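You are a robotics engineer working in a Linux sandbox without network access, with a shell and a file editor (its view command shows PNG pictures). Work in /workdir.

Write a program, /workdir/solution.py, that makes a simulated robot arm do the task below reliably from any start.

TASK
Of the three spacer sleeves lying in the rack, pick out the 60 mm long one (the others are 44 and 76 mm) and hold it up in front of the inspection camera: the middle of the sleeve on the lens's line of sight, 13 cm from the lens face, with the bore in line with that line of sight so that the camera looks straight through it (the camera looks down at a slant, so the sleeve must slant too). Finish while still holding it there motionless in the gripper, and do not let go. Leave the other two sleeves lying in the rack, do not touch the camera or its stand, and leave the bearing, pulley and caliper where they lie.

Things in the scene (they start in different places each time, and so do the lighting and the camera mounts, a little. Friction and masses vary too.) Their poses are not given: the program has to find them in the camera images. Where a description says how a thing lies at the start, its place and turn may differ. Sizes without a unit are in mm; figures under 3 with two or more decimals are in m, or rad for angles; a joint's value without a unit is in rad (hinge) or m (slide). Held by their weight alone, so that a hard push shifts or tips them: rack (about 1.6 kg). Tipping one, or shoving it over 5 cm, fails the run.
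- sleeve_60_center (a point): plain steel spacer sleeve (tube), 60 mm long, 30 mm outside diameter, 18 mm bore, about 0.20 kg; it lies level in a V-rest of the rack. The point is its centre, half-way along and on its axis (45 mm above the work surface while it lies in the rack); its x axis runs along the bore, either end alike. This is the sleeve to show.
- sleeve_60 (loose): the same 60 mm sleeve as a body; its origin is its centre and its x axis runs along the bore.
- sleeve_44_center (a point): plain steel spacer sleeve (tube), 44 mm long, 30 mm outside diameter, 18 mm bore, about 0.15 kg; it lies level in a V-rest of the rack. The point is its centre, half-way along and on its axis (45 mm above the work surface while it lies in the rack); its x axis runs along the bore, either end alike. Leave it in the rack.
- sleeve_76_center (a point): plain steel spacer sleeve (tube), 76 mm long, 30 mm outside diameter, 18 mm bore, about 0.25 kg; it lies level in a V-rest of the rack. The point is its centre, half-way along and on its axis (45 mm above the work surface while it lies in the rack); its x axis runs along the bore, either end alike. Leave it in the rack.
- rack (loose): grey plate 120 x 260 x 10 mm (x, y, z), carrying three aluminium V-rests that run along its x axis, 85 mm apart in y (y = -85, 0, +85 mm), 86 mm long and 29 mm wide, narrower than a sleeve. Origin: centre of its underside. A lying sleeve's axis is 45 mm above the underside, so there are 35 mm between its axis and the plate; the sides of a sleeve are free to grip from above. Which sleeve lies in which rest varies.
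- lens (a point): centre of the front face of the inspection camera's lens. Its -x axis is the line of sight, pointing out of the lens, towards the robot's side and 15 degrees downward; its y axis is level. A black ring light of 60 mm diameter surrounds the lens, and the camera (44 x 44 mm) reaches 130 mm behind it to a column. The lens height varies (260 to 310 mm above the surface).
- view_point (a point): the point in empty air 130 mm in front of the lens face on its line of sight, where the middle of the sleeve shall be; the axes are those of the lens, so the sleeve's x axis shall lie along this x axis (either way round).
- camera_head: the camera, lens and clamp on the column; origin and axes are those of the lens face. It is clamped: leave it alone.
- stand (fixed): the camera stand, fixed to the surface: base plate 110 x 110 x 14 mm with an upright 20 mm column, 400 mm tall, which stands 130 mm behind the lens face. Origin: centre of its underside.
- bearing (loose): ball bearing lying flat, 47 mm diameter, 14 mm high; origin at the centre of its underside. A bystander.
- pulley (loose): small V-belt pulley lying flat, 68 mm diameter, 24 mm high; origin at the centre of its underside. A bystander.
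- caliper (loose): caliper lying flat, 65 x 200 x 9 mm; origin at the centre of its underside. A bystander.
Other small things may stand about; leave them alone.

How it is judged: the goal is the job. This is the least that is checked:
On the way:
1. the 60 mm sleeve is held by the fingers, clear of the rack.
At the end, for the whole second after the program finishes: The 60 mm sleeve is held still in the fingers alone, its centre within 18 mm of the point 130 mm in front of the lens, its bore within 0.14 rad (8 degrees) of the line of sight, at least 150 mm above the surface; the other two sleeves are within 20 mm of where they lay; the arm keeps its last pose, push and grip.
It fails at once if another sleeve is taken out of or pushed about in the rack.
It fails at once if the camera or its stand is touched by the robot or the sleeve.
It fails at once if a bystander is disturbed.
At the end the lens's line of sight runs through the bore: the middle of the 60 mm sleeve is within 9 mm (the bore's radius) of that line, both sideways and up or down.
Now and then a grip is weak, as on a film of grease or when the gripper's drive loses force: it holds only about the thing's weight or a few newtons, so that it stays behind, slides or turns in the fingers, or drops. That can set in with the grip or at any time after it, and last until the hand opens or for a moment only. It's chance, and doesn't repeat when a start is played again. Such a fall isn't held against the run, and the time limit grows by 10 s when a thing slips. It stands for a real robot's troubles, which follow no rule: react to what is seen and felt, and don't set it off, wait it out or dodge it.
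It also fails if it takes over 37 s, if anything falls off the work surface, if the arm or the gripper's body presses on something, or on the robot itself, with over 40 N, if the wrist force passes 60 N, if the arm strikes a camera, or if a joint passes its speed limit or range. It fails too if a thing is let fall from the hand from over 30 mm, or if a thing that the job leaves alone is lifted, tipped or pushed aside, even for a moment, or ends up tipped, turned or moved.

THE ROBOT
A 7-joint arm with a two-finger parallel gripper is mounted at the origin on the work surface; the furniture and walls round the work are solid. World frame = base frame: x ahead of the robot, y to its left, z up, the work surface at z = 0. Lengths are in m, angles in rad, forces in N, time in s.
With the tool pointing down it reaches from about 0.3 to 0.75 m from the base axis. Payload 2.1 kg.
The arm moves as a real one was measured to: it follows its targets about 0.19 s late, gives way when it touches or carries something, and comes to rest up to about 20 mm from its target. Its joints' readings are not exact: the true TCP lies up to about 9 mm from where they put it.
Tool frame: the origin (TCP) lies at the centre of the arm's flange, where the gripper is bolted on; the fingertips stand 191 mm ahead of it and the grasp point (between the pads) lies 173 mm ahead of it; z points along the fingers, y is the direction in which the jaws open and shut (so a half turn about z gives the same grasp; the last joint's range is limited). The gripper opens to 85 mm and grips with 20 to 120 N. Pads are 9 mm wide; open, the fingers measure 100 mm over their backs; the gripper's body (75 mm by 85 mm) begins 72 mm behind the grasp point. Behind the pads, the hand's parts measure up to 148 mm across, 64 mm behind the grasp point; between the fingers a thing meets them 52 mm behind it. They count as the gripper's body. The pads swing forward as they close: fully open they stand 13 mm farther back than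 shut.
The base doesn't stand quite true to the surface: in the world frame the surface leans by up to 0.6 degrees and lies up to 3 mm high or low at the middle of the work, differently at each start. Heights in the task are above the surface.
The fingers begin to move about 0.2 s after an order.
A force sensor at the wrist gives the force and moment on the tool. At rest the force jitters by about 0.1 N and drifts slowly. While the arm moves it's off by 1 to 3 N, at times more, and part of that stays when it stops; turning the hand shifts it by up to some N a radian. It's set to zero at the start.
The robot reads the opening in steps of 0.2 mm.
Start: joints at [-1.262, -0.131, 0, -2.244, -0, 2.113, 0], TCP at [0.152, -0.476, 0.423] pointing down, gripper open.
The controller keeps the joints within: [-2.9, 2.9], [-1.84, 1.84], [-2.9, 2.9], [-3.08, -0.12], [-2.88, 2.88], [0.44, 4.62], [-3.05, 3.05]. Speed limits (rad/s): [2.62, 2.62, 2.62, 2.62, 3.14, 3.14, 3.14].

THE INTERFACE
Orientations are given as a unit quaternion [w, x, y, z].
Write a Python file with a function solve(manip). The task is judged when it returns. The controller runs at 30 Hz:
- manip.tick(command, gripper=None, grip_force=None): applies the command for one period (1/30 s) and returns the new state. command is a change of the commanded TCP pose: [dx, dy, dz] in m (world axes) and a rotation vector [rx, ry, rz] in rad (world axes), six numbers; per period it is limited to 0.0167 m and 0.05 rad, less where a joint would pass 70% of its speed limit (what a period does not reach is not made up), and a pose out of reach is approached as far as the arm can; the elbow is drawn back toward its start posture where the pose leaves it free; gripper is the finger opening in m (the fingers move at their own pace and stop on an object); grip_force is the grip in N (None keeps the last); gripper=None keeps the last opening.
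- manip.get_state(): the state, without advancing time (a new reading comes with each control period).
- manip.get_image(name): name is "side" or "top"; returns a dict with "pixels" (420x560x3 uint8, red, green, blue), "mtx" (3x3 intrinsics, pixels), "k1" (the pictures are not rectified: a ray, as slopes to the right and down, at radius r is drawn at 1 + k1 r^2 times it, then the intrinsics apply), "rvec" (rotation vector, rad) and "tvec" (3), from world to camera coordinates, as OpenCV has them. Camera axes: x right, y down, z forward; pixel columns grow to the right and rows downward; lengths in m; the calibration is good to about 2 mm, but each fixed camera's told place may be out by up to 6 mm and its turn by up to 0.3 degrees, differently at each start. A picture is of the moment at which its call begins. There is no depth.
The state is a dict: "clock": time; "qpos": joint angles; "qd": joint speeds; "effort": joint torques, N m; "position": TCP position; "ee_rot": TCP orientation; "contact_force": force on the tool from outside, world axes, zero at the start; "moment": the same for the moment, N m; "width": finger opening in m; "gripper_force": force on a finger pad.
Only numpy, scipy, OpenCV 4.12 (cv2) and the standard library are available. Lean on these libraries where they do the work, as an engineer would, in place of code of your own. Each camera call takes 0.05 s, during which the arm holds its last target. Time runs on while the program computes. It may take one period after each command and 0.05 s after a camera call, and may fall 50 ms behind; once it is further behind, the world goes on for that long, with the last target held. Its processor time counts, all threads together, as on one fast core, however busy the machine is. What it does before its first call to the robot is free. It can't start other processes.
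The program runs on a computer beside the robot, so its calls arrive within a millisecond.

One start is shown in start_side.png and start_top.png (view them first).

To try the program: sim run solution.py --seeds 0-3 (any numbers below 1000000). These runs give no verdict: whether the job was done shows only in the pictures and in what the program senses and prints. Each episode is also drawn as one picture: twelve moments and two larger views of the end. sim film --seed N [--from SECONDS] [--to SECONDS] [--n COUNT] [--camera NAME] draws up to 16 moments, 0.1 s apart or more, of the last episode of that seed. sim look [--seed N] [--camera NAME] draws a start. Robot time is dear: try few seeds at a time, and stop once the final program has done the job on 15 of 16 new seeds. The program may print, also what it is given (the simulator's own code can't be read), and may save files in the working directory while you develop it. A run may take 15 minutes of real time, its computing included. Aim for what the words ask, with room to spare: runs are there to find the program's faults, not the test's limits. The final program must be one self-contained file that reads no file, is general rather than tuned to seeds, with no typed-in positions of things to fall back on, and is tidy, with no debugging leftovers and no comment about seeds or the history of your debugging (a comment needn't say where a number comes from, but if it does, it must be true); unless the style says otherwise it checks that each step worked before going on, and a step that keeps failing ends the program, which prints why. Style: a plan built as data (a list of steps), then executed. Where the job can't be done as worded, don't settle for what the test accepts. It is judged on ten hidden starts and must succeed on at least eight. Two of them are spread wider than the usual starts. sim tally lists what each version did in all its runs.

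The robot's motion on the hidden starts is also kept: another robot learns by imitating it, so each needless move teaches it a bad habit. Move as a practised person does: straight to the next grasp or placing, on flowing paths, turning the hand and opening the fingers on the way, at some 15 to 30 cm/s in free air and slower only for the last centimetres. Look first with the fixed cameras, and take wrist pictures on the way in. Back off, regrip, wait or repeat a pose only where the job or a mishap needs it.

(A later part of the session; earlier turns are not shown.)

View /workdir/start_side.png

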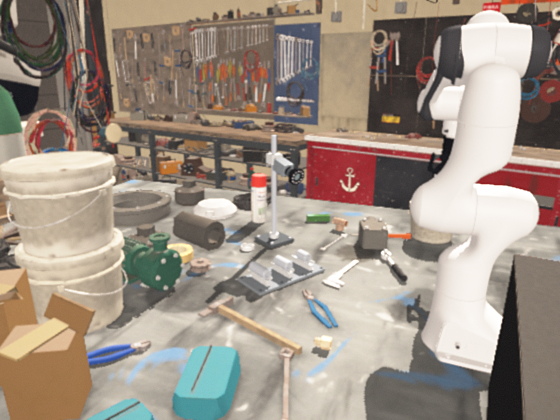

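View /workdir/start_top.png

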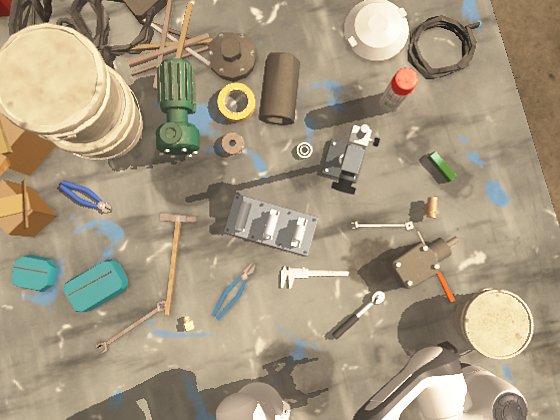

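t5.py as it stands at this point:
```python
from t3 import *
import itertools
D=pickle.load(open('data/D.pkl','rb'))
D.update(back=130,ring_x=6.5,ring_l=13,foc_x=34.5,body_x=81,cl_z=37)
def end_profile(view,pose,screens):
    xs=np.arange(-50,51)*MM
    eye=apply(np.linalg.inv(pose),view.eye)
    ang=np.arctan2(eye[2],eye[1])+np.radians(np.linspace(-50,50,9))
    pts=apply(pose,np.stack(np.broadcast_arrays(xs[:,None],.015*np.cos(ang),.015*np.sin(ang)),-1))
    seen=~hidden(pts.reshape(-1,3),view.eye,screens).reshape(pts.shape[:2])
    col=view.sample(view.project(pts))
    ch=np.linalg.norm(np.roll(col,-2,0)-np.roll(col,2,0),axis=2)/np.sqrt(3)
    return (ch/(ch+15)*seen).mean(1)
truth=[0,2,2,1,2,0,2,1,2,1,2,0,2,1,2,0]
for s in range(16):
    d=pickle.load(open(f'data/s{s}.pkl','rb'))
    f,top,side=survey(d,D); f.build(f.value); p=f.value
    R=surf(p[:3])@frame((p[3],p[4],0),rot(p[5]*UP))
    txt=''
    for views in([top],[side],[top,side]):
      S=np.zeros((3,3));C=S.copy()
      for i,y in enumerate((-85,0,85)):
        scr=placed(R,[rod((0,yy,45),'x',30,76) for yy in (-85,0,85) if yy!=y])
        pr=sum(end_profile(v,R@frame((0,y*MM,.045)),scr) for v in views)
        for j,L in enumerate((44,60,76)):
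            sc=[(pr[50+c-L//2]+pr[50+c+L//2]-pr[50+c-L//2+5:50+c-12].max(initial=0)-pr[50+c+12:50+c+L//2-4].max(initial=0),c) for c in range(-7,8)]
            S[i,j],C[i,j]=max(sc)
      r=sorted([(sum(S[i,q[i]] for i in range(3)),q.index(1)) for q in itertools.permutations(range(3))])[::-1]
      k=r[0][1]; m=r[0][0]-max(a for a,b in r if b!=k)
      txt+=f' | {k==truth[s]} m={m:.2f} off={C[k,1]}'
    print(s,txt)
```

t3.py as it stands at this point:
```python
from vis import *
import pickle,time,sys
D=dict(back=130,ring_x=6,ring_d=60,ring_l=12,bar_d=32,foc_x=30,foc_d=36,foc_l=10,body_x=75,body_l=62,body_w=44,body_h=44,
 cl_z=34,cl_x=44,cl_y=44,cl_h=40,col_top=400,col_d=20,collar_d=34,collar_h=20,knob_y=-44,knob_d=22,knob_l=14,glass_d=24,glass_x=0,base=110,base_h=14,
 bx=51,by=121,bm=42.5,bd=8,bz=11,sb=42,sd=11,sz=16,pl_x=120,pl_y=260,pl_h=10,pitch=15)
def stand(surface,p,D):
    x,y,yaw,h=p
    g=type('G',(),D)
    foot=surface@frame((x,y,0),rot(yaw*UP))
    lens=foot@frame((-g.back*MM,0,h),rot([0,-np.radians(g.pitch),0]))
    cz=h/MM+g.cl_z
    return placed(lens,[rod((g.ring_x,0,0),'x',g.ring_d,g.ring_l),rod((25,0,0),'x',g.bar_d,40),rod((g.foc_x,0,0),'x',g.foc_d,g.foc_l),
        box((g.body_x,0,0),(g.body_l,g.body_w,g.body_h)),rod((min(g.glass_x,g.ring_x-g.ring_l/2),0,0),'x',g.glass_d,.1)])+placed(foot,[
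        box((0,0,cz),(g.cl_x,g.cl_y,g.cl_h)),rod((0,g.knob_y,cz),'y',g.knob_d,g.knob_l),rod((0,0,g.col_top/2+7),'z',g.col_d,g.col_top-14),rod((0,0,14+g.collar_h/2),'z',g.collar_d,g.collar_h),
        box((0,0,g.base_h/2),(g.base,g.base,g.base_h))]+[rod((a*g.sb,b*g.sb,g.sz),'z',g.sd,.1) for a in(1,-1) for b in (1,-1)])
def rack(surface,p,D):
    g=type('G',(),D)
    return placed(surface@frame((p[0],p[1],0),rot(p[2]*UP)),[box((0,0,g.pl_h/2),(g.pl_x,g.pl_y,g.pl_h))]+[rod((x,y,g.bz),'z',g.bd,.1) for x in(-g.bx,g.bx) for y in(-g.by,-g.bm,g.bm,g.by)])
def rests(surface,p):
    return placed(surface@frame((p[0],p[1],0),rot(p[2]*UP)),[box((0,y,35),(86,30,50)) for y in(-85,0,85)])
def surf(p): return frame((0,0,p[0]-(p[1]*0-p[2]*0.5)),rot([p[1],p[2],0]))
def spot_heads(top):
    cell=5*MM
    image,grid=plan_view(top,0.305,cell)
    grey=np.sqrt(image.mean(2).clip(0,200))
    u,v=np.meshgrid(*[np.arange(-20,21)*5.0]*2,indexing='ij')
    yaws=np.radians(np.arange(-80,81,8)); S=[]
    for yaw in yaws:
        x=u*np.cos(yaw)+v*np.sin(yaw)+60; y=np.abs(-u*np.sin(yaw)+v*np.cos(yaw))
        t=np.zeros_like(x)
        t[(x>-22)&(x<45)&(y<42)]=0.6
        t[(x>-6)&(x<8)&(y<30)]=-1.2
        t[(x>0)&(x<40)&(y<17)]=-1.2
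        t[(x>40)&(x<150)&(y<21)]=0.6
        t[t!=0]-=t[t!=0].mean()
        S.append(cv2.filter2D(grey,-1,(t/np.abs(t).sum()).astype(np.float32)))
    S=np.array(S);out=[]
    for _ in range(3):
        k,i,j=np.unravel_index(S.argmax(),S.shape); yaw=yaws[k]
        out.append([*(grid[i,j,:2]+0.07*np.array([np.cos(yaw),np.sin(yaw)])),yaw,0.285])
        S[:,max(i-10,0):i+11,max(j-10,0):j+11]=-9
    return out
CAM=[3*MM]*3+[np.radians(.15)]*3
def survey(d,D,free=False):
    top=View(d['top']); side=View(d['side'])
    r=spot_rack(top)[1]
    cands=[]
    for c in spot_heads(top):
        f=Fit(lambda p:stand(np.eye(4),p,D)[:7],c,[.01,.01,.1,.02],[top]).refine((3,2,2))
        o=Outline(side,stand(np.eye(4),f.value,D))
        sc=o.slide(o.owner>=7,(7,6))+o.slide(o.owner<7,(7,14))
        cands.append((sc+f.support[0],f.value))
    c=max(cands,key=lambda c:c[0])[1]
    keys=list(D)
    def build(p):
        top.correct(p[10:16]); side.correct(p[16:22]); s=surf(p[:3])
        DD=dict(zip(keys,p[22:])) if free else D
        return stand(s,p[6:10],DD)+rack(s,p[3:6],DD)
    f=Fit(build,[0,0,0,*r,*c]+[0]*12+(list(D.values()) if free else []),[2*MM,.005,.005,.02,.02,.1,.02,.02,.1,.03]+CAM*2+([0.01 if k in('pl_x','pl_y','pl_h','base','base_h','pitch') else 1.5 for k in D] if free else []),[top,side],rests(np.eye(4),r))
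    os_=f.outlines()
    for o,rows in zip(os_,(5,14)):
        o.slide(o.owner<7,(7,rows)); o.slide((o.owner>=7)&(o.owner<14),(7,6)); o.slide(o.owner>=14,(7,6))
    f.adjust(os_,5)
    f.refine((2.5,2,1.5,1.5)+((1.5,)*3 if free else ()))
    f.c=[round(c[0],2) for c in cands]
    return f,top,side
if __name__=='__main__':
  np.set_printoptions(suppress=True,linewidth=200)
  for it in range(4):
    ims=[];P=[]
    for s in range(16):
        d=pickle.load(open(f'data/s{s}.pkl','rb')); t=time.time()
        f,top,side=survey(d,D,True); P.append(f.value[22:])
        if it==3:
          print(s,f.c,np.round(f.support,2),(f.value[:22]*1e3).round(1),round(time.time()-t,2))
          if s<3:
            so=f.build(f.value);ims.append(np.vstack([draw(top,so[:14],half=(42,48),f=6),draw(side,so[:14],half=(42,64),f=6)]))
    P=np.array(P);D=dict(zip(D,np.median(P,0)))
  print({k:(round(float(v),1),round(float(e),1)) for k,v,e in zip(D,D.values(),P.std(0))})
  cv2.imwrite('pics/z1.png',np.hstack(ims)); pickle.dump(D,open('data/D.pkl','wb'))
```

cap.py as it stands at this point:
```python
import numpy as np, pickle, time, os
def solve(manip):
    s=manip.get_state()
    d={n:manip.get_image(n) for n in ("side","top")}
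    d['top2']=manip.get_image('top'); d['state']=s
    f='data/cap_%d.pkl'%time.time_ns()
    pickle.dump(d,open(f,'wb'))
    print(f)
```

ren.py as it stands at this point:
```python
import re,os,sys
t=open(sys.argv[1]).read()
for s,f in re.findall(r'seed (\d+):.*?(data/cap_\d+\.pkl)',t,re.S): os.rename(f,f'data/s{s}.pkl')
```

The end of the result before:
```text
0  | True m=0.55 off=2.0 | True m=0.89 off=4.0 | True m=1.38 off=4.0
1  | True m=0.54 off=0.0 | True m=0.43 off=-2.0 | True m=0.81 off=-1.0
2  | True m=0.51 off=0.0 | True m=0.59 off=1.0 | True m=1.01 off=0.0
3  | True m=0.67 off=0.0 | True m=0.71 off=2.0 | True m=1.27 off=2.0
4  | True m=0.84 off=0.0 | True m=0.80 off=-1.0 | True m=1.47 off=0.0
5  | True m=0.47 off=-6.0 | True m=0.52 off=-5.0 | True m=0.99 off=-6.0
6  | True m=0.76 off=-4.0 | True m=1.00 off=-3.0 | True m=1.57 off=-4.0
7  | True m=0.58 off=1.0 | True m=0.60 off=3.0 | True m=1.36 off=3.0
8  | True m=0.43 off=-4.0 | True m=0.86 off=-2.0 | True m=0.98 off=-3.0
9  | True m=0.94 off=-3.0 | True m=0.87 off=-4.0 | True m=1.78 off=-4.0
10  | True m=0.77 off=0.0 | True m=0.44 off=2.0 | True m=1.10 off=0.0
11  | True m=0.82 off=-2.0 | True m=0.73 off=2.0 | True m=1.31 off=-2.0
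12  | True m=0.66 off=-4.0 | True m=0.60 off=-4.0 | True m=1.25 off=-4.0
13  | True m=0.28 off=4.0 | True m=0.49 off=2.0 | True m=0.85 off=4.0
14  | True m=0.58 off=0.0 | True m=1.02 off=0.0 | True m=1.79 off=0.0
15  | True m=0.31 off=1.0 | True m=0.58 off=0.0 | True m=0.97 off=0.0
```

```bash
cd /workdir; python - <<'E'
import pickle
D=pickle.load(open('data/D.pkl','rb'))
D.update(back=130,ring_x=6.5,ring_l=13,foc_x=34.5,body_x=81,cl_z=37)
t3=open('t3.py').read(); t5=open('t5.py').read()
src=open('vis.py').read()+'\nimport pickle,time,itertools\nD='+repr({k:round(float(v),1) for k,v in D.items()})+'\n'+t3[t3.index('def stand'):t3.index("if __name__")]+t5[t5.index('def end_profile'):t5.index('truth=')]
src+='''
def solve(manip):
    d={n:manip.get_image(n) for n in ('top','side')}
    f,top,side=survey(d,D); f.build(f.value); p=f.value
    R=surf(p[:3])@frame((p[3],p[4],0),rot(p[5]*UP))
    S=np.zeros((3,3));C=S.copy()
    for i,y in enumerate((-85,0,85)):
        scr=placed(R,[rod((0,yy,45),'x',30,76) for yy in (-85,0,85) if yy!=y])
        pr=sum(end_profile(v,R@frame((0,y*MM,.045)),scr) for v in (top,side))
        for j,L in enumerate((44,60,76)):
            S[i,j],C[i,j]=max([(pr[50+c-L//2]+pr[50+c+L//2]-pr[50+c-L//2+5:50+c-12].max(initial=0)-pr[50+c+12:50+c+L//2-4].max(initial=0),c) for c in range(-7,8)])
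    k=max([(sum(S[i,q[i]] for i in range(3)),q.index(1)) for q in itertools.permutations(range(3))])[1]
    sl=R@frame((C[k,1]*MM,(k-1)*.085,.045))
    view=surf(p[:3])@frame((p[6],p[7],0),rot(p[8]*UP))@frame((-.13,0,p[9]),rot([0,-np.radians(15),0]))@frame((-.13,0,0))
    hold=frame((0,0,0),rot([0,-np.radians(15),0])@np.diag([1,-1,-1]))
    log=[];shots={}
    def pose(s): return frame(s['position'],Rotation.from_quat(s['ee_rot'],scalar_first=True).as_matrix())@frame((0,0,.173))
    cmd=[pose(manip.get_state())]
    def tick(T,**kw):
        a=cmd[0]@frame((0,0,-.173)); b=T@frame((0,0,-.173))
        s=manip.tick([*(b[:3,3]-a[:3,3]),*Rotation.from_matrix(b[:3,:3]@a[:3,:3].T).as_rotvec()],**kw); cmd[0]=T
        log.append((T,pose(s),s)); return s
    def move(ctrl,T,dur,**kw):
        A=cmd[0]; P=np.array([A[:3,3],*ctrl,T[:3,3]]); rv=Rotation.from_matrix(T[:3,:3]@A[:3,:3].T).as_rotvec()
        for t in np.linspace(0,1,int(dur*30)+1)[1:]:
            u=t**3*(10-15*t+6*t*t); Q=P
            while len(Q)>1: Q=Q[:-1]*(1-u)+Q[1:]*u
            tick(frame(Q[0],rot(rv*u)@A[:3,:3]),**kw)
    def wait(n,**kw):
        for _ in range(n): tick(cmd[0],**kw)
    def snap(n): shots[n]=({c:manip.get_image(c) for c in('top','side')},manip.get_state(),len(log))
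    def settle(T,n):
        for _ in range(n):
            M=log[-1][1]; c=cmd[0]
            tick(frame(c[:3,3]+.08*(T[:3,3]-M[:3,3]),rot(.08*Rotation.from_matrix(T[:3,:3]@M[:3,:3].T).as_rotvec())@c[:3,:3]))
    print(manip.get_state()['clock'])
    G=sl@hold; pre=frame((0,0,.06))@G
    move([(.3,-.2,.25),pre[:3,3]+[-.1,0,.1]],pre,3.0,gripper=.07); wait(20); settle(pre,30); snap('pre')
    move([],frame((0,0,-.06))@cmd[0],1.0); wait(6); settle(G,25); snap('at')
    wait(30,gripper=0,grip_force=80); snap('closed')
    V=view@hold
    move([G[:3,3]+[0,0,.12],V[:3,3]-view[:3,0]*.08],V,2.5); wait(20); settle(V,40); snap('view'); wait(10)
    fn='data/cap_%d.pkl'%time.time_ns(); print(fn)
    pickle.dump(dict(d=d,log=log,shots=shots,p=p,sl=sl,view=view,G=G,V=V),open(fn,'wb'))
'''
open('exp1.py','w').write(src)
E
cat > ren.py <<'E'
import re,os,sys
t=open(sys.argv[1]).read()
for s,f in re.findall(r'seed (\d+):.*?(data/cap_\d+\.pkl)',t,re.S): os.rename(f,f'data/{sys.argv[2]}{s}.pkl')
E
sim run exp1.py --seeds 3-5 | tee run.log; python ren.py run.log e; ls pics
```

```text
seed 3: ran (14.97 s, 0.63 s of it while the program computed)
  peaks (forces smoothed over 0.04 s; joint_speed as a share of its limit): {'wrist_N': 7.15, 'joint_speed': 0.4}
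  printed:
    0.7333
    data/cap_1799223173484773275.pkl
seed 4: ran (15.13 s, 0.8 s of it while the program computed)
  peaks (forces smoothed over 0.04 s; joint_speed as a share of its limit): {'wrist_N': 8.58, 'joint_speed': 0.44}
  printed:
    0.9
    data/cap_1799223177394683925.pkl
seed 5: ran (15.09 s, 0.76 s of it while the program computed)
  peaks (forces smoothed over 0.04 s; joint_speed as a share of its limit): {'wrist_N': 6.12, 'joint_speed': 0.34}
  printed:
    0.8583
    data/cap_1799223176306062101.pkl
seed 3 drawn, picture: /workdir/pics/film_23_3.png
seed 4 drawn, picture: /workdir/pics/film_23_4.png
seed 5 drawn, picture: /workdir/pics/film_23_5.png
3 run
film_23_3.png
film_23_4.png
film_23_5.png
look_1.png
m_side0.png
m_side1.png
m_top0.png
m_top1.png
z1.png
z2.png
z3.png
```

```bash
cd /workdir; cat > a1.py <<'E'
from t3 import *
np.set_printoptions(suppress=True,linewidth=200,precision=1)
rows=[]
for s in (3,4,5):
    e=pickle.load(open(f'data/e{s}.pkl','rb'))
    if s==3:
      for i,(T,M,st) in enumerate(e['log']):
        if i%5==0 or 200<i<225: print(i,'%.2f'%st['clock'],T[:3,3]*1e3,(M[:3,3]-T[:3,3])*1e3,np.degrees(Rotation.from_matrix(M[:3,:3]@T[:3,:3].T).as_rotvec()),M[:3,3]*1e3,st['contact_force'],(st['moment']*100),'%.1f %.0f'%(st['width']*1e3,st['gripper_force']))
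    print(e['G'][:3,3]*1e3,e['V'][:3,3]*1e3)
    row=[]
    for n,c in (('pre',e['G'][:3,3]+[0,0,.08]),('view',e['V'][:3,3]+[0,0,.04])):
        for j,cam in enumerate(('top','side')):
            v=View(e['shots'][n][0][cam]); v.correct(e['p'][10+6*j:16+6*j])
            row.append(draw(v,placed(e['sl'] if n=='pre' else e['view'],[rod((0,0,0),'x',30,60)]),centre=c,half=(48,48),f=5))
    rows.append(np.hstack(row))
cv2.imwrite('pics/z1.png',np.vstack(rows))
E
python a1.py
```

View /workdir/pics/z1.png

View /workdir/pics/film_23_3.png

```text
0 0.77 [ 151.8 -475.7  247.8] [ 0. -0.  0.] [-0.  0.  0.] [ 151.8 -475.7  247.8] [ 0.1 -0.1 -0. ] [ 0.5 -0.3  0.5] 85.5 0
5 0.93 [ 152.9 -473.5  247.8] [-1.2 -2.2 -0. ] [ 0.   0.  -0.2] [ 151.8 -475.7  247.8] [ 0.  -0.   0.1] [ 0.1 -0.2 -0. ] 85.5 0
10 1.10 [ 158.4 -463.3  247.9] [ -6.5 -11.9  -0.6] [ 0.2  0.3 -1.3] [ 151.9 -475.2  247.3] [-0.1 -0.2  0.1] [-2.4  2.3 -0.5] 70.1 0
15 1.27 [ 170.1 -440.9  247.8] [-14.1 -29.   -3.6] [ 0.8  0.8 -3.2] [ 156.  -469.9  244.3] [-0.5 -0.7  0.1] [-8.   3.3  0.2] 70.1 0
20 1.43 [ 188.6 -404.5  247.3] [-21.  -47.8  -5.6] [ 1.5  1.6 -5.3] [ 167.6 -452.3  241.7] [ 0.1 -0.7  0.6] [-10.1   4.8  -0.2] 70.1 0
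25 1.60 [ 213.  -354.6  245.5] [-24.  -64.8  -3.6] [ 2.1  2.  -7.1] [ 189.  -419.4  241.9] [-1.3 -2.   1.9] [-10.5   4.9   0.2] 70.1 0
30 1.77 [ 241.6 -293.7  241.6] [-24.4 -76.8   0.8] [ 2.5  2.4 -8.7] [ 217.3 -370.5  242.4] [-0.4 -1.4  1.4] [-8.8  6.2 -0.2] 70.1 0
35 1.93 [ 272.6 -225.9  234.8] [-23.3 -81.8   6.2] [  2.8   2.8 -10. ] [ 249.3 -307.7  241. ] [ 0.  -2.7  0.1] [-6.5  8.3 -0.2] 70.1 0
40 2.10 [ 304.  -157.   224.4] [-22.6 -79.1  11.8] [  2.7   3.2 -10.9] [ 281.4 -236.1  236.2] [-2.2 -0.3  0.9] [-2.1 10.6 -0.7] 70.1 0
45 2.27 [334.6 -92.7 210.4] [-23.8 -70.3  16.8] [  2.2   3.2 -11.3] [ 310.8 -163.   227.1] [ 1.4  0.9 -0.1] [ 3.6 15.  -0.6] 70.1 0
50 2.43 [363.5 -38.1 193.3] [-26.8 -58.5  21.1] [  1.5   2.8 -11.5] [336.7 -96.7 214.3] [-1.2 -0.2  2.3] [ 8.6 20.8  0.4] 70.1 0
55 2.60 [390.1   3.5 174.1] [-30.6 -46.2  26.6] [  0.6   1.8 -11.2] [359.5 -42.7 200.7] [-1.2  1.  -1.6] [ 9.5 29.   1.1] 70.1 0
60 2.77 [413.8  31.7 154.7] [-32.9 -34.8  30. ] [ -0.1   0.9 -10.3] [380.9  -3.1 184.7] [-1.   0.2 -0.4] [ 9.4 31.4  1.1] 70.1 0
65 2.93 [433.8  48.  136.7] [-34.3 -24.2  27.2] [-0.3  0.6 -9.1] [399.5  23.8 163.9] [-2.2  0.4 -0.9] [ 5.1 39.4  1.2] 70.1 0
70 3.10 [449.6  55.7 121.8] [-30.6 -13.5  23.1] [ 0.1  0.5 -7.6] [419.   42.2 144.9] [-3.8 -0.  -0.9] [-0.8 39.7  1.1] 70.1 0
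75 3.27 [460.5  58.4 111.2] [-24.6  -5.3  16.9] [ 0.2  0.7 -5.8] [435.9  53.1 128. ] [-1.4  0.3 -0.8] [-2.1 39.3  1.6] 70.1 0
80 3.43 [466.7  59.  105. ] [-18.2  -1.9   9.8] [ 0.4  0.7 -4. ] [448.5  57.1 114.8] [-2.7  0.1 -0. ] [-6.9 39.2  0.2] 70.1 0
85 3.60 [469.   59.1 102.7] [-12.6  -1.3   3.4] [ 0.5  0.8 -2.6] [456.4  57.7 106.1] [-2.2 -0.1 -0.3] [-9.4 39.1 -0.3] 70.1 0
90 3.77 [469.2  59.1 102.5] [-9.  -0.9 -0.3] [ 0.5  0.8 -1.7] [460.2  58.2 102.2] [-1.5 -0.  -0.1] [-10.   39.8   0.3] 70.1 0
95 3.93 [469.2  59.1 102.5] [-7.9 -0.1 -0.8] [ 0.5  0.8 -1.4] [461.3  58.9 101.7] [-1.8  0.1 -0.2] [-10.5  40.6  -0.1] 70.1 0
100 4.10 [469.2  59.1 102.5] [-7.7  0.3 -0.5] [ 0.5  0.7 -1.2] [461.5  59.4 102. ] [-2.1 -0.  -0.2] [-9.6 40.9  0.6] 70.1 0
105 4.27 [469.2  59.1 102.5] [-7.6  0.2 -0.3] [ 0.5  0.7 -1.1] [461.6  59.3 102.2] [-1.7  0.  -0.3] [-10.2  41.1   0.8] 70.1 0
110 4.43 [469.8  59.1 102.5] [-8.1  0.2 -0.2] [ 0.5  0.7 -1.1] [461.7  59.2 102.3] [-2.2 -0.3 -0.2] [-10.8  41.3   0. ] 70.1 0
115 4.60 [472.8  59.  102.5] [-10.6   0.    0.1] [ 0.6  0.9 -1.3] [462.2  59.1 102.6] [-2.1 -0.3 -0.1] [-10.6  42.5   0.2] 70.1 0
120 4.77 [475.4  59.1 102.4] [-11.3  -0.3   0.8] [ 0.6  0.8 -1.2] [464.1  58.8 103.1] [-2.4 -0.1 -0.6] [-11.2  43.2   0.7] 70.1 0
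125 4.93 [477.   59.2 102.1] [-10.5  -0.4   1.1] [ 0.5  0.7 -1. ] [466.5  58.8 103.2] [-2.1 -0.1 -0.7] [-10.3  42.4  -0.3] 70.1 0
130 5.10 [477.8  59.3 101.9] [-9.4 -0.3  0.8] [ 0.5  0.7 -0.8] [468.4  59.  102.7] [-1.9 -0.5 -0.4] [-10.6  42.2  -0.3] 70.1 0
135 5.27 [477.9  59.3 101.9] [-8.6 -0.3  0.2] [ 0.5  0.7 -0.7] [469.4  59.  102.1] [-1.7 -0.2 -0.7] [-9.8 42.8  0.1] 70.1 0
140 5.53 [477.8  59.4 102. ] [-8.  -0.4 -0.1] [ 0.4  0.7 -0.5] [469.9  59.  102. ] [-1.9 -0.  -0.5] [-10.5  42.2   0.8] 70.1 0
145 5.70 [477.8  59.4  98.6] [-8.  -0.3  3.4] [ 0.4  0.6 -0.5] [469.9  59.  101.9] [-2.  -0.  -0.4] [-10.8  42.4   1. ] 70.1 0
150 5.87 [477.8  59.4  86.3] [-7.4 -0.3 14.1] [ 0.4  0.5 -0.5] [470.5  59.1 100.5] [-1.9  0.2  0. ] [-9.8 42.4  0.5] 70.1 0
155 6.03 [477.8  59.4  68.3] [-6.5 -0.3 24. ] [ 0.3  0.4 -0.6] [471.3  59.   92.3] [-2.2 -0.3  0.4] [-9.4 41.9 -0.1] 70.1 0
160 6.20 [477.8  59.4  51.8] [-7.1 -0.5 24.1] [ 0.2  0.4 -0.7] [470.8  58.9  75.9] [-2.2 -0.8  0.1] [-7.6 41.3  0.5] 70.1 0
165 6.37 [477.8  59.4  43.2] [-9.2 -3.  13.9] [-0.   0.6 -0.8] [468.7  56.4  57.1] [-2.2  0.4 -0.9] [-11.9  44.2   0.9] 70.1 0
170 6.53 [477.8  59.4  42. ] [-9.6 -2.3  2.4] [-0.1  0.9 -0.7] [468.2  57.   44.5] [-2.5 -0.1 -0.7] [-9.7 43.5  0.6] 70.1 0
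175 6.70 [477.8  59.4  42. ] [-8.5 -0.3 -1.2] [-0.1  0.9 -0.6] [469.4  59.1  40.9] [-2.   0.1 -0.4] [-8.2 41.   0.1] 70.1 0
180 6.87 [477.6  59.2  42.6] [-7.1  0.9 -1.1] [-0.3  0.9 -0.4] [470.5  60.1  41.5] [-2.  -0.1 -0.6] [-7.7 42.  -0.4] 70.1 0
185 7.03 [477.   58.7  42.9] [-6.3  1.7 -1.2] [-0.2  0.9 -0.5] [470.8  60.4  41.8] [-2.1 -0.4 -0.5] [-8.  42.3 -0.1] 70.1 0
190 7.20 [476.4  58.3  43.2] [-5.5  1.7 -1.2] [-0.1  0.9 -0.5] [470.9  59.9  42. ] [-2.  -0.3 -0.4] [-9.1 43.4 -0.4] 70.1 0
195 7.37 [475.7  58.   43.4] [-4.8  1.4 -1.3] [-0.   0.9 -0.6] [470.9  59.4  42.1] [-1.9 -0.2 -0.4] [-10.9  42.9   0.1] 70.1 0
200 7.53 [475.   57.9  43.5] [-4.   1.4 -1.3] [ 0.1  0.9 -0.6] [471.   59.3  42.2] [-1.9 -0.3 -0.5] [-9.5 43.  -0. ] 70.1 0
201 7.67 [475.   57.9  43.5] [-4.   1.5 -1.2] [ 0.1  0.8 -0.6] [471.1  59.4  42.3] [-2.  -0.3 -0.4] [-9.4 42.4 -0. ] 70.1 0
202 7.70 [475.   57.9  43.5] [-4.   1.5 -1.3] [ 0.1  0.8 -0.6] [471.   59.5  42.3] [-2.  -0.4 -0.4] [-10.3  42.2   0.3] 70.1 0
203 7.73 [475.   57.9  43.5] [-4.   1.5 -1.3] [ 0.1  0.8 -0.6] [471.   59.4  42.2] [-1.9 -0.4 -0.3] [-9.8 42.8  0.8] 70.1 0
204 7.77 [475.   57.9  43.5] [-4.   1.6 -1.2] [ 0.1  0.8 -0.6] [471.1  59.5  42.3] [-1.9 -0.3 -0.4] [-10.1  43.3  -0.4] 70.1 0
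205 7.80 [475.   57.9  43.5] [-4.   1.6 -1.3] [ 0.1  0.8 -0.6] [471.   59.5  42.3] [-2.  -0.5 -0.5] [-9.5 42.5  0. ] 70.1 0
206 7.83 [475.   57.9  43.5] [-4.   1.6 -1.2] [ 0.1  0.8 -0.6] [471.1  59.5  42.3] [-2.  -0.3 -0.5] [-10.2  43.    0.5] 70.1 0
207 7.87 [475.   57.9  43.5] [-3.9  1.6 -1.2] [ 0.1  0.8 -0.6] [471.1  59.5  42.3] [-1.8 -0.4 -0.6] [-10.9  42.8  -0.2] 66.4 0
208 7.90 [475.   57.9  43.5] [-3.9  1.7 -1.2] [ 0.1  0.8 -0.6] [471.1  59.6  42.3] [-2.1 -0.2 -0.5] [-10.2  42.1  -0.2] 61.6 0
209 7.93 [475.   57.9  43.5] [-4.   1.6 -1.2] [ 0.1  0.8 -0.6] [471.1  59.5  42.3] [-1.8 -0.3 -0.5] [-10.5  41.7  -0.1] 56.6 0
210 7.97 [475.   57.9  43.5] [-3.9  1.6 -1.2] [ 0.1  0.8 -0.6] [471.1  59.5  42.3] [-1.8 -0.2 -0.5] [-10.7  42.8   0.3] 51.6 0
211 8.00 [475.   57.9  43.5] [-3.9  1.7 -1.2] [ 0.1  0.8 -0.6] [471.1  59.6  42.4] [-1.9 -0.2 -0.5] [-10.1  42.5  -0.2] 46.7 0
212 8.03 [475.   57.9  43.5] [-3.9  1.7 -1.2] [ 0.1  0.8 -0.6] [471.1  59.6  42.4] [-1.9 -0.4 -0.5] [-10.4  42.6   0.1] 41.5 0
213 8.07 [475.   57.9  43.5] [-3.9  1.6 -1.2] [ 0.1  0.8 -0.6] [471.1  59.6  42.4] [-3.5  2.8  2.3] [116.7  71.9  34.6] 36.5 3
214 8.10 [475.   57.9  43.5] [-4.1  2.6 -1.2] [ 0.2  0.8 -0.5] [470.9  60.6  42.3] [-5.6  4.3  4.1] [161.7 120.6  49.8] 31.7 3
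215 8.13 [475.   57.9  43.5] [-4.2  4.2 -1.1] [ 0.2  0.8 -0.3] [470.9  62.1  42.5] [-1.8 -1.2 -0.6] [-56.2  33.1 -20.9] 27.3 58
216 8.17 [475.   57.9  43.5] [-3.8  4.3 -0.8] [ 0.2  0.7 -0.3] [471.3  62.2  42.7] [-1.3 -0.7 -0.1] [-25.9  29.7  -8.8] 26.6 79
217 8.20 [475.   57.9  43.5] [-3.6  3.9 -0.8] [ 0.2  0.7 -0.4] [471.4  61.8  42.8] [-3.   1.1 -1.1] [45.6 65.1 12.2] 26.6 79
218 8.23 [475.   57.9  43.5] [-3.7  3.9 -0.8] [ 0.2  0.7 -0.4] [471.4  61.9  42.7] [-2.8  1.2 -0.5] [35.5 58.9  6.8] 26.6 79
219 8.27 [475.   57.9  43.5] [-3.7  4.  -0.8] [ 0.2  0.7 -0.4] [471.4  61.9  42.7] [-2.6  0.5 -0.5] [13.7 59.6  0.7] 26.6 79
220 8.30 [475.   57.9  43.5] [-3.7  4.  -0.8] [ 0.2  0.7 -0.4] [471.4  61.9  42.7] [-2.7  1.  -0.5] [29.5 61.3  6.2] 26.6 79
221 8.33 [475.   57.9  43.5] [-3.7  4.  -0.8] [ 0.2  0.7 -0.4] [471.4  61.9  42.7] [-2.5  0.7 -0.8] [21.7 61.2  3.3] 26.6 79
222 8.37 [475.   57.9  43.5] [-3.6  3.9 -0.8] [ 0.2  0.7 -0.4] [471.4  61.8  42.8] [-2.8  0.7 -0.7] [24.3 62.5  6.1] 26.6 79
223 8.40 [475.   57.9  43.5] [-3.6  4.  -0.8] [ 0.2  0.7 -0.4] [471.4  61.9  42.7] [-2.7  0.7 -0.7] [23.2 63.3  4.2] 26.6 79
224 8.43 [475.   57.9  43.5] [-3.6  4.  -0.8] [ 0.2  0.7 -0.4] [471.4  61.9  42.7] [-2.7  0.7 -0.8] [23.2 63.3  4.5] 26.6 79
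225 8.47 [475.   57.9  43.5] [-3.6  4.  -0.7] [ 0.2  0.7 -0.4] [471.4  61.9  42.8] [-2.7  0.7 -0.8] [23.2 65.1  5.2] 26.6 79
230 8.63 [475.   57.9  43.5] [-3.6  3.9 -0.7] [ 0.2  0.7 -0.4] [471.4  61.8  42.8] [-2.8  0.9 -1.6] [21.4 69.8  4.8] 26.6 79
235 8.90 [475.   57.9  44.5] [-3.6  4.  -1.7] [ 0.2  0.7 -0.2] [471.4  61.9  42.8] [-2.8  0.8 -1.4] [21.8 68.9  6. ] 26.6 79
240 9.07 [474.6  57.8  50.3] [-3.1  4.1 -7.5] [0.3 1.  0.6] [471.5  61.9  42.8] [-2.8  1.  -1.4] [22.7 70.3  6.6] 26.6 79
245 9.23 [473.   56.5  63.9] [ -1.4   5.3 -20.9] [0.4 1.5 2.6] [471.6  61.8  43. ] [-3.5  1.7 -3.3] [ 37.4 104.2  17.9] 26.6 79
250 9.40 [468.5  51.4  85.7] [  2.8  10.2 -40.3] [0.4 2.4 4.7] [471.3  61.7  45.4] [-3.3  3.2 -6.4] [ 73.9 122.2  30.8] 26.6 79
255 9.57 [459.3  39.3 114.4] [ 13.8  19.1 -53. ] [0.3 2.4 6.4] [473.1  58.4  61.3] [-1.2 -0.7 -1.9] [-4.3 62.1  2.2] 26.6 79
260 9.73 [445.1  18.  147.1] [ 28.   28.5 -53.2] [0.7 2.1 7.5] [473.1  46.5  93.9] [-0.8 -0.5 -2.1] [-1.1 61.   0.1] 26.6 79
265 9.90 [427.8 -12.  180.2] [ 34.8  39.4 -50. ] [1.1 2.4 8.5] [462.6  27.4 130.2] [-0.9 -0.1 -1.3] [ 5.9 67.2  2.7] 26.6 79
270 10.07 [411.4 -46.7 210.4] [ 34.4  44.8 -44.6] [1.4 2.7 9.1] [445.8  -1.8 165.8] [-0.8  2.  -2.5] [11.7 72.1  1.2] 26.6 79
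275 10.23 [400.2 -80.6 234.9] [ 27.1  44.  -36.4] [1.4 2.6 9. ] [427.4 -36.6 198.6] [-1.1 -1.3 -1.9] [16.3 78.4  0.9] 26.6 79
280 10.40 [ 396.6 -108.8  252.7] [ 15.4  37.4 -26.9] [1.3 2.1 8.4] [412.1 -71.4 225.9] [-1.8  0.9 -2.6] [21.8 84.3 -2.1] 26.6 79
285 10.57 [ 399.8 -128.8  264.2] [  3.9  28.1 -18.3] [1.1 1.3 7.3] [ 403.7 -100.7  245.8] [-1.4  0.6 -1.8] [29.4 83.8 -2.3] 26.6 79
290 10.73 [ 406.2 -140.9  270.6] [ -6.5  18.6 -15.5] [1.2 0.8 5.8] [ 399.7 -122.3  255. ] [-0.5  0.1 -3.1] [35.7 88.6 -3.3] 26.6 79
295 10.90 [ 412.  -146.9  273.7] [-11.9  12.2 -12.7] [1.1 0.6 4.1] [ 400.2 -134.7  261. ] [-1.5 -0.3 -2.6] [42.2 85.6 -2.1] 26.6 79
300 11.07 [ 415.  -149.2  274.8] [-11.3   8.7  -8.6] [0.9 0.3 2.7] [ 403.7 -140.5  266.2] [-0.8  0.6 -2.5] [47.9 81.8 -1.3] 26.6 79
305 11.23 [ 415.5 -149.6  275. ] [-8.8  6.7 -7.6] [0.9 0.3 1.6] [ 406.7 -142.9  267.4] [-1.   0.2 -1.9] [50.3 80.4  0.1] 26.6 79
310 11.40 [ 415.5 -149.6  275. ] [-7.5  6.1 -8.2] [1.  0.4 1.3] [ 408.  -143.5  266.7] [-0.7  0.4 -2.6] [51.3 81.5 -0.2] 26.6 79
315 11.57 [ 415.5 -149.6  275. ] [-7.3  5.8 -8.6] [0.9 0.5 1.2] [ 408.2 -143.8  266.3] [-1.1  0.4 -2.4] [52.5 81.3  0.3] 26.6 79
320 11.73 [ 415.5 -149.6  275. ] [-7.3  5.5 -8.6] [0.8 0.5 1.1] [ 408.2 -144.1  266.4] [-0.9  0.4 -2.5] [53.2 80.6 -0. ] 26.6 79
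325 11.90 [ 415.5 -149.6  275. ] [-7.4  5.3 -8.6] [0.6 0.6 1. ] [ 408.1 -144.3  266.4] [-0.9  0.2 -2.4] [54.1 80.9  0.4] 26.6 79
330 12.07 [ 418.5 -151.7  278.4] [-10.2   7.1 -11.7] [0.7 0.8 1.3] [ 408.2 -144.6  266.7] [-1.   0.1 -2.7] [54.5 81.8  0.6] 26.6 79
335 12.23 [ 421.1 -153.6  281.4] [-10.7   8.4 -12.1] [0.7 0.8 1.4] [ 410.4 -145.2  269.2] [-1.1 -0.1 -2.1] [54.4 81.7  0.2] 26.6 79
340 12.40 [ 422.6 -155.2  283.1] [ -9.2   9.3 -10.6] [0.7 0.6 1.4] [ 413.5 -145.9  272.5] [-0.7  0.3 -1.9] [55.2 80.2  0.6] 26.6 79
345 12.57 [ 423.1 -156.5  283.7] [-7.5  9.4 -9.3] [0.7 0.5 1.4] [ 415.6 -147.1  274.4] [-0.7  0.3 -2.2] [55.7 80.   0.6] 26.6 79
350 12.73 [ 422.9 -157.3  283.8] [-6.5  8.7 -8.8] [0.7 0.5 1.3] [ 416.4 -148.5  275. ] [-0.7  0.4 -2.5] [57.  81.4  0.8] 26.6 79
355 12.90 [ 422.5 -157.5  283.8] [-6.1  7.6 -8.8] [0.7 0.5 1.2] [ 416.4 -149.8  275. ] [-0.6  0.6 -2.5] [56.7 80.6  0.6] 26.6 79
360 13.07 [ 422.2 -157.2  283.8] [-6.2  6.3 -8.8] [0.6 0.6 1.1] [ 416.  -150.9  275. ] [-0.8  0.5 -2.5] [56.8 80.6 -0.2] 26.6 79
365 13.23 [ 422.1 -156.6  283.7] [-6.3  4.8 -8.6] [0.5 0.6 0.9] [ 415.7 -151.7  275.2] [-0.9  0.1 -2.5] [57.1 81.   0.2] 26.6 79
370 13.50 [ 422.1 -156.6  283.7] [-6.6  4.  -8.5] [0.4 0.6 0.9] [ 415.5 -152.5  275.2] [-0.6  0.5 -2.6] [58.  81.   1.3] 26.6 79
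375 13.67 [ 422.1 -156.6  283.7] [-6.9  3.4 -8.5] [0.4 0.6 0.8] [ 415.2 -153.1  275.3] [-0.6  0.5 -2.4] [59.4 80.1  0.8] 26.6 79
[469.2  59.1  42.5] [ 415.5 -149.6  275. ]
[525.7 131.7  43. ] [ 409.2 -291.3  272.5]
[490.8 -22.5  42.9] [ 401.8 -214.   239.7]
```

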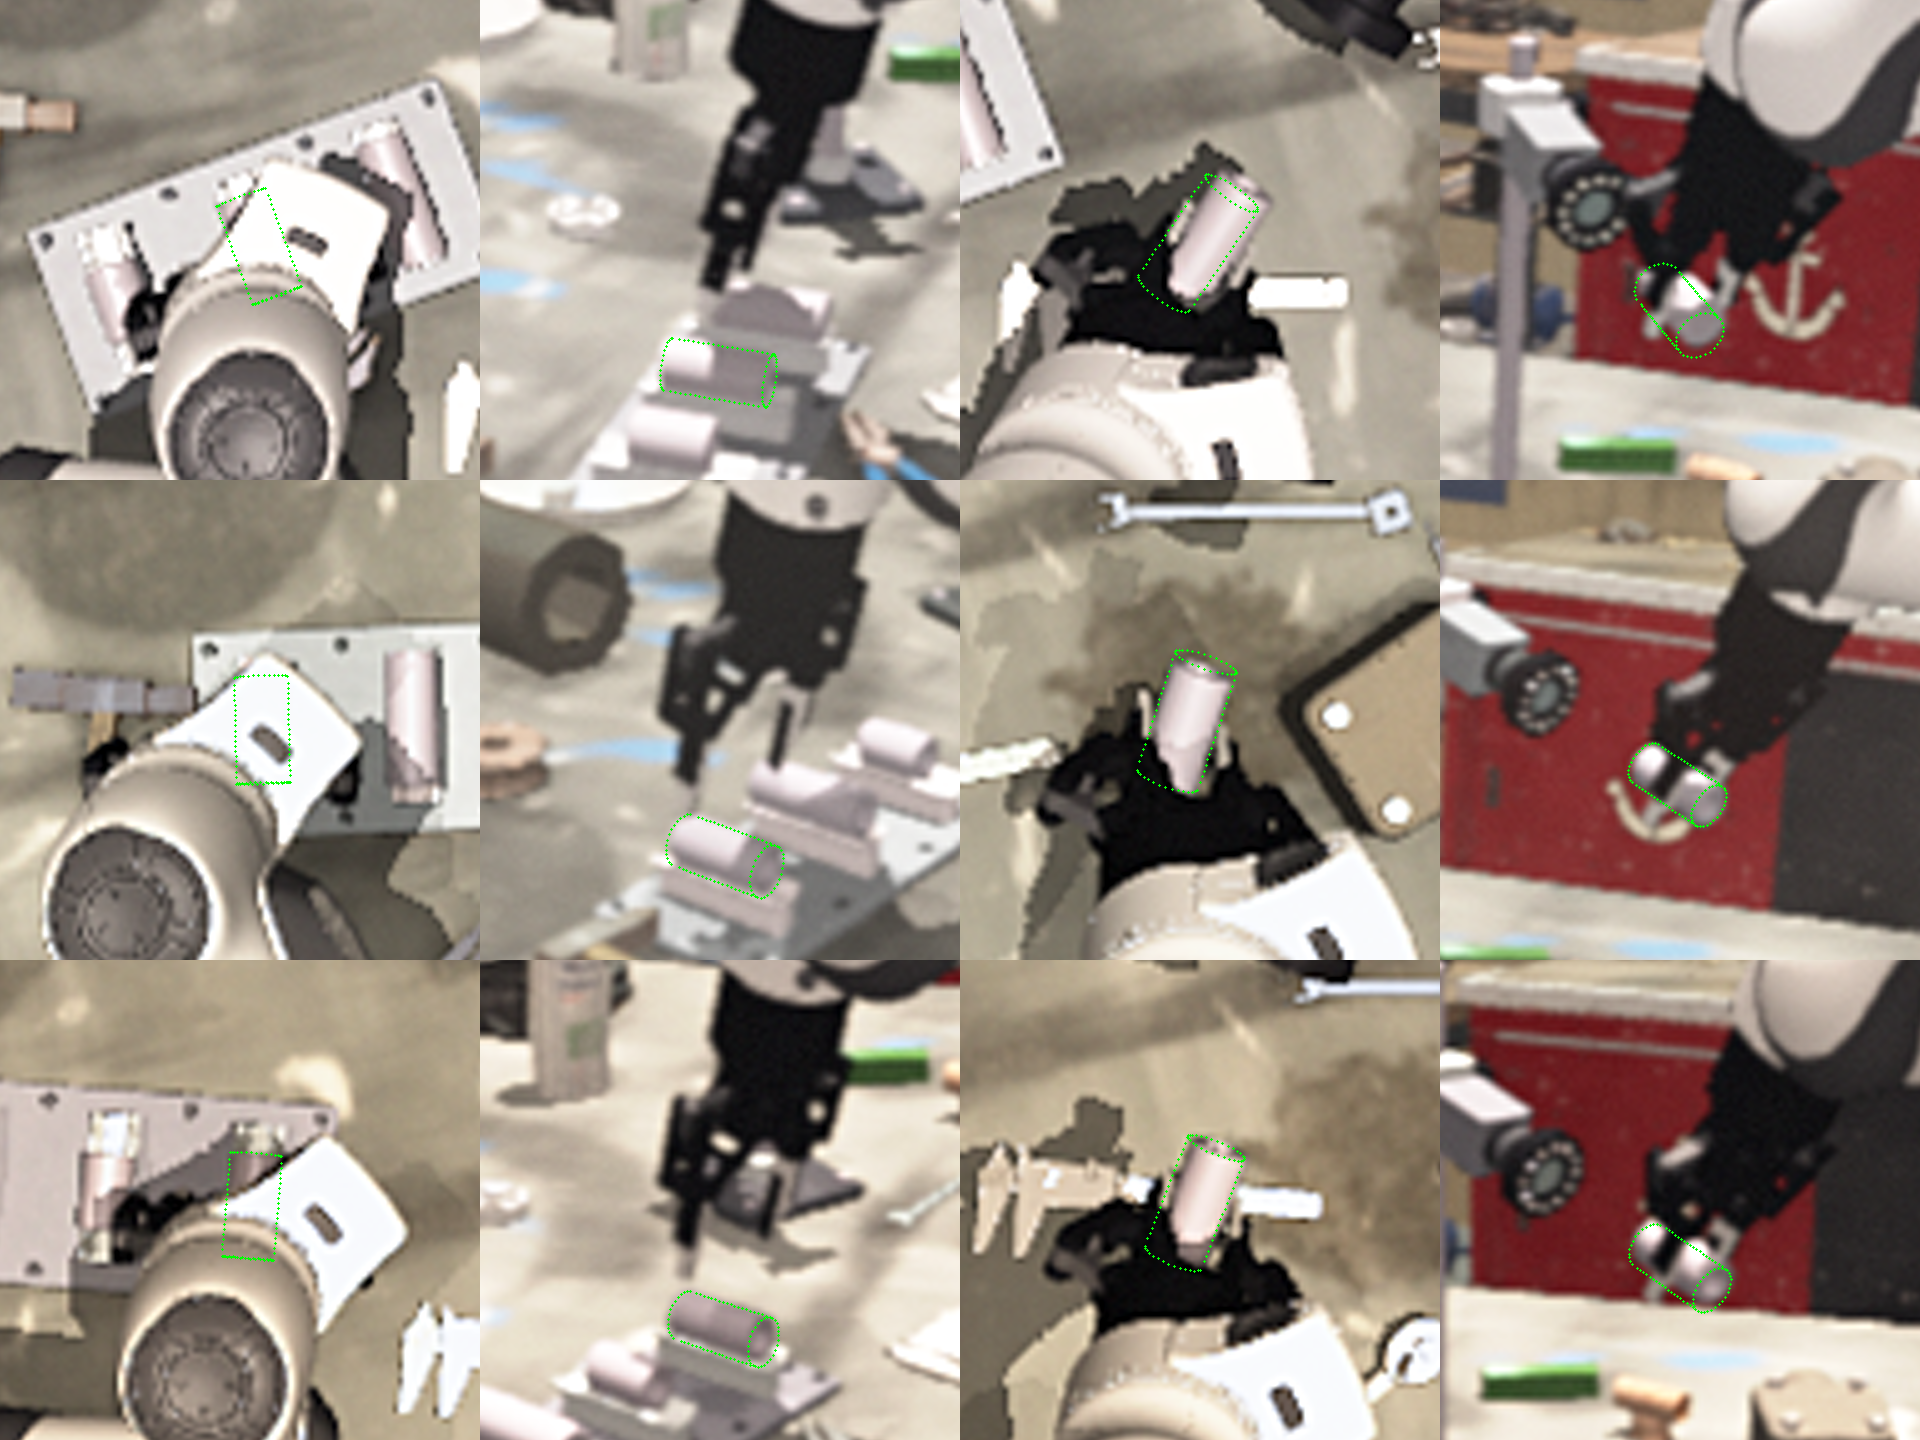

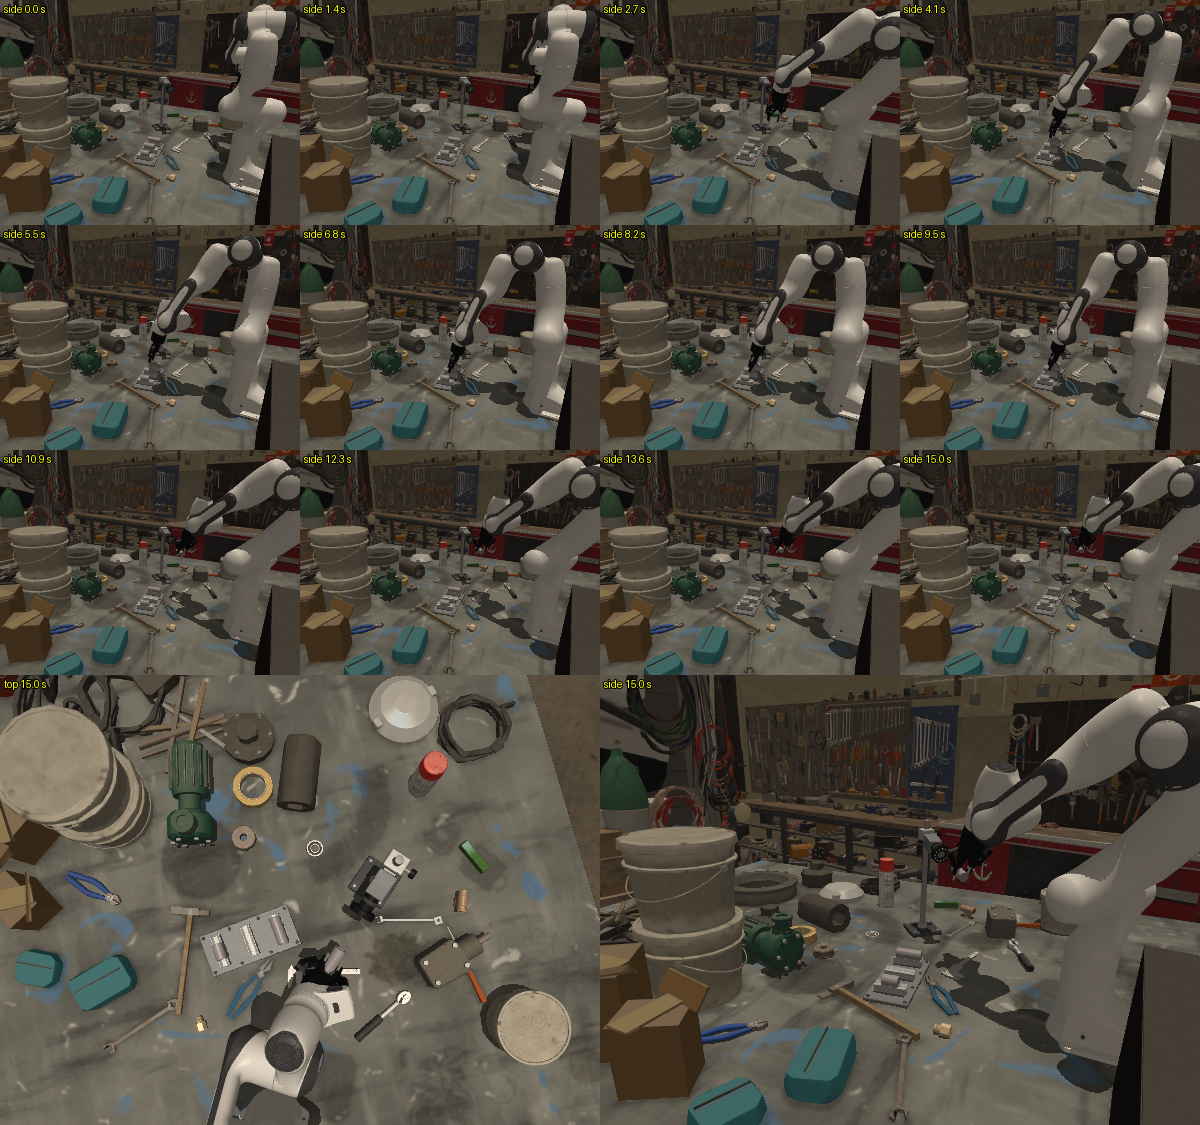

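```bash
cd /workdir; cat > a2.py <<'E'
from t3 import *
from scipy.signal import lfilter
np.set_printoptions(suppress=True,linewidth=200,precision=2)
for s in (3,4,5):
    e=pickle.load(open(f'data/e{s}.pkl','rb')); L=e['log']
    print(s,'q at view',L[-1][2]['qpos'],'grasp',L[205][2]['qpos'])
    for i in list(range(210,219))+list(range(238,258,2)):
        T,M,st=L[i]; print('  ',i,(M[:3,3]-e['G'][:3,3])@e['sl'][:3,:3]*1e3,(st['contact_force']-L[205][2]['contact_force'])@e['sl'][:3,:3],'%.1f %.0f'%(st['width']*1e3,st['gripper_force']))
    U=np.array([np.r_[l[0][:3,3],Rotation.from_matrix(l[0][:3,:3]@L[0][0][:3,:3].T).as_rotvec()] for l in L]);Y=np.array([np.r_[l[1][:3,3],Rotation.from_matrix(l[1][:3,:3]@L[0][0][:3,:3].T).as_rotvec()] for l in L]); Y-=U[0];U=U-U[0]
    for sl in (slice(0,3),slice(3,6)):
      r=[]
      for d in range(0,7):
        for a in np.arange(.1,.9,.03):
            X=lfilter([0]*d+[a],[1,a-1],U,axis=0); r.append((np.sqrt(((X-Y)[:,sl]**2).mean()),d,a))
      print(min(r))
    a=e['shots']['view'][0]['top']['pixels'].astype(float);b=e['d']['top']['pixels']; print('exposure',np.median(a-b,axis=(0,1)),np.median(np.abs(a-b)))
E
python a2.py
```

```text
3 q at view [-0.48 -0.68  0.19 -2.86 -0.08  2.7   0.37] grasp [-0.06  0.15  0.22 -2.69  0.36  3.1  -0.55]
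   210 [ 1.91 -0.21 -0.16] [0.3  0.21 0.02] 51.6 0
   211 [ 1.93 -0.15 -0.14] [ 0.19  0.28 -0.01] 46.7 0
   212 [ 1.96 -0.18 -0.13] [ 0.09  0.12 -0.01] 41.5 0
   213 [ 1.92 -0.2  -0.13] [-0.22  3.66  2.86] 36.5 3
   214 [ 2.09  0.8  -0.15] [-1.71  5.8   4.6 ] 31.7 3
   215 [ 2.56  2.24 -0.02] [ 0.   -0.69 -0.14] 27.3 58
   216 [2.96 2.25 0.21] [ 0.56 -0.42  0.41] 26.6 79
   217 [2.99 1.84 0.27] [-0.44  1.91 -0.62] 26.6 79
   218 [2.97 1.87 0.25] [-0.14  1.9  -0.03] 26.6 79
   238 [3.03 1.86 0.32] [-0.13  1.47 -0.92] 26.6 79
   240 [3.06 1.83 0.34] [-0.23  1.75 -0.86] 26.6 79
   242 [3.   1.83 0.3 ] [-0.19  1.51 -1.  ] 26.6 79
   244 [3.01 1.83 0.34] [-0.32  1.83 -1.5 ] 26.6 79
   246 [3.12 1.71 0.65] [-0.56  3.17 -4.16] 26.6 79
   248 [2.91 1.72 1.11] [-0.11  2.97 -5.39] 26.6 79
   250 [2.85 1.7  2.93] [-0.02  4.03 -5.89] 26.6 79
   252 [2.79 1.49 6.78] [ 0.2   3.71 -5.54] 26.6 79
   254 [ 3.13  0.01 13.73] [-0.03  1.32 -2.48] 26.6 79
   256 [ 3.67 -4.41 24.57] [ 0.58  0.06 -1.7 ] 26.6 79
(np.float64(0.0059788376208587115), 6, np.float64(0.7599999999999999))
(np.float64(0.012754443511467414), 3, np.float64(0.22))
exposure [0. 0. 0.] 1.0
4 q at view [-0.29 -0.46 -0.39 -2.68  0.01  2.74 -0.37] grasp [ 0.22  0.28 -0.   -2.45 -0.35  2.97  0.54]
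   210 [ 2.83  0.05 -0.76] [-0.01 -0.14 -0.21] 51.6 0
   211 [ 2.87  0.08 -0.72] [-0.12 -0.37 -0.11] 46.7 0
   212 [ 2.86  0.17 -0.74] [ 0.02 -0.23 -0.12] 41.5 0
   213 [ 2.87  0.24 -0.72] [ 0.08 -0.08  0.07] 36.5 0
   214 [ 2.87  0.33 -0.69] [-0.29  0.8   0.13] 31.6 1
   215 [ 3.19  1.29 -0.36] [-0.43 -0.78  2.58] 27.3 65
   216 [ 3.27  1.16 -0.29] [-0.32  0.71 -0.77] 27.0 79
   217 [ 3.27  1.17 -0.31] [-0.55 -0.06 -0.43] 27.0 79
   218 [ 3.3   1.23 -0.3 ] [-0.97  0.05  0.27] 27.0 79
   238 [ 3.49  1.27 -0.18] [-2.14 -1.02  2.74] 27.0 79
   240 [ 3.49  1.3  -0.17] [-1.96 -1.07  2.67] 27.0 79
   242 [ 3.57  1.28 -0.06] [-1.68 -0.66  0.53] 27.0 79
   244 [3.71 1.27 0.17] [-1.18 -0.13 -1.51] 27.0 79
   246 [3.86 1.16 0.58] [-0.84  1.01 -3.52] 27.0 79
   248 [4.04 1.06 1.95] [-0.24  1.54 -4.32] 26.9 79
   250 [4.07 0.84 4.86] [-0.02  3.24 -5.53] 26.9 79
   252 [3.65 0.26 9.4 ] [ 1.04  5.07 -6.51] 26.9 79
   254 [ 2.76 -1.83 15.8 ] [-0.51  3.33 -3.78] 26.9 79
   256 [ 1.95 -8.83 25.26] [-0.28  1.34 -1.66] 26.9 79
(np.float64(0.007853245908228479), 3, np.float64(0.25))
(np.float64(0.013925757682965752), 5, np.float64(0.88))
exposure [2. 2. 2.] 3.0
5 q at view [-0.3  -0.56 -0.25 -2.88 -0.14  2.85 -0.05] grasp [-0.1   0.18  0.04 -2.64 -0.12  3.08  0.15]
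   210 [ 2.11  0.08 -0.78] [0.22 0.04 0.05] 51.6 0
   211 [ 2.11  0.14 -0.79] [ 0.12  0.08 -0.12] 46.7 0
   212 [ 2.11  0.16 -0.8 ] [-0.08  0.19  0.01] 41.5 0
   213 [ 2.21  0.34 -0.73] [-0.38  5.36  1.51] 36.7 3
   214 [ 2.49  1.61 -0.52] [-0.44  4.97  2.72] 31.7 2
   215 [ 2.67  3.07 -0.36] [ 0.16 -0.62  0.53] 27.3 61
   216 [ 2.7   2.99 -0.36] [ 0.6  -0.19  0.35] 26.7 78
   217 [ 2.67  2.61 -0.42] [-0.02  2.89  0.07] 26.7 79
   218 [ 2.72  2.74 -0.39] [ 0.47  1.47 -0.35] 26.7 79
   238 [ 2.77  2.93 -0.4 ] [ 0.08  1.05 -0.37] 26.7 79
   240 [ 2.8   2.9  -0.39] [ 0.13  1.09 -0.29] 26.7 79
   242 [ 2.73  2.92 -0.44] [ 0.07  1.05 -0.3 ] 26.7 79
   244 [ 2.85  2.87 -0.23] [-0.16  1.58 -1.29] 26.7 79
   246 [3.1  2.78 0.26] [-0.62  1.73 -3.31] 26.7 79
   248 [3.62 2.76 1.67] [-0.61  2.6  -4.04] 26.7 79
   250 [4.34 2.67 4.69] [-0.34  2.56 -5.05] 26.7 79
   252 [4.74 2.45 9.38] [-0.31  3.39 -4.82] 26.7 79
   254 [ 4.86  1.25 16.18] [ 0.28  0.56 -1.91] 26.7 79
   256 [ 4.89 -3.03 25.73] [ 1.99  1.35 -2.62] 26.7 79
(np.float64(0.005840407330381086), 5, np.float64(0.42999999999999994))
(np.float64(0.014250116344698943), 2, np.float64(0.22))
exposure [3. 3. 2.] 3.0
```

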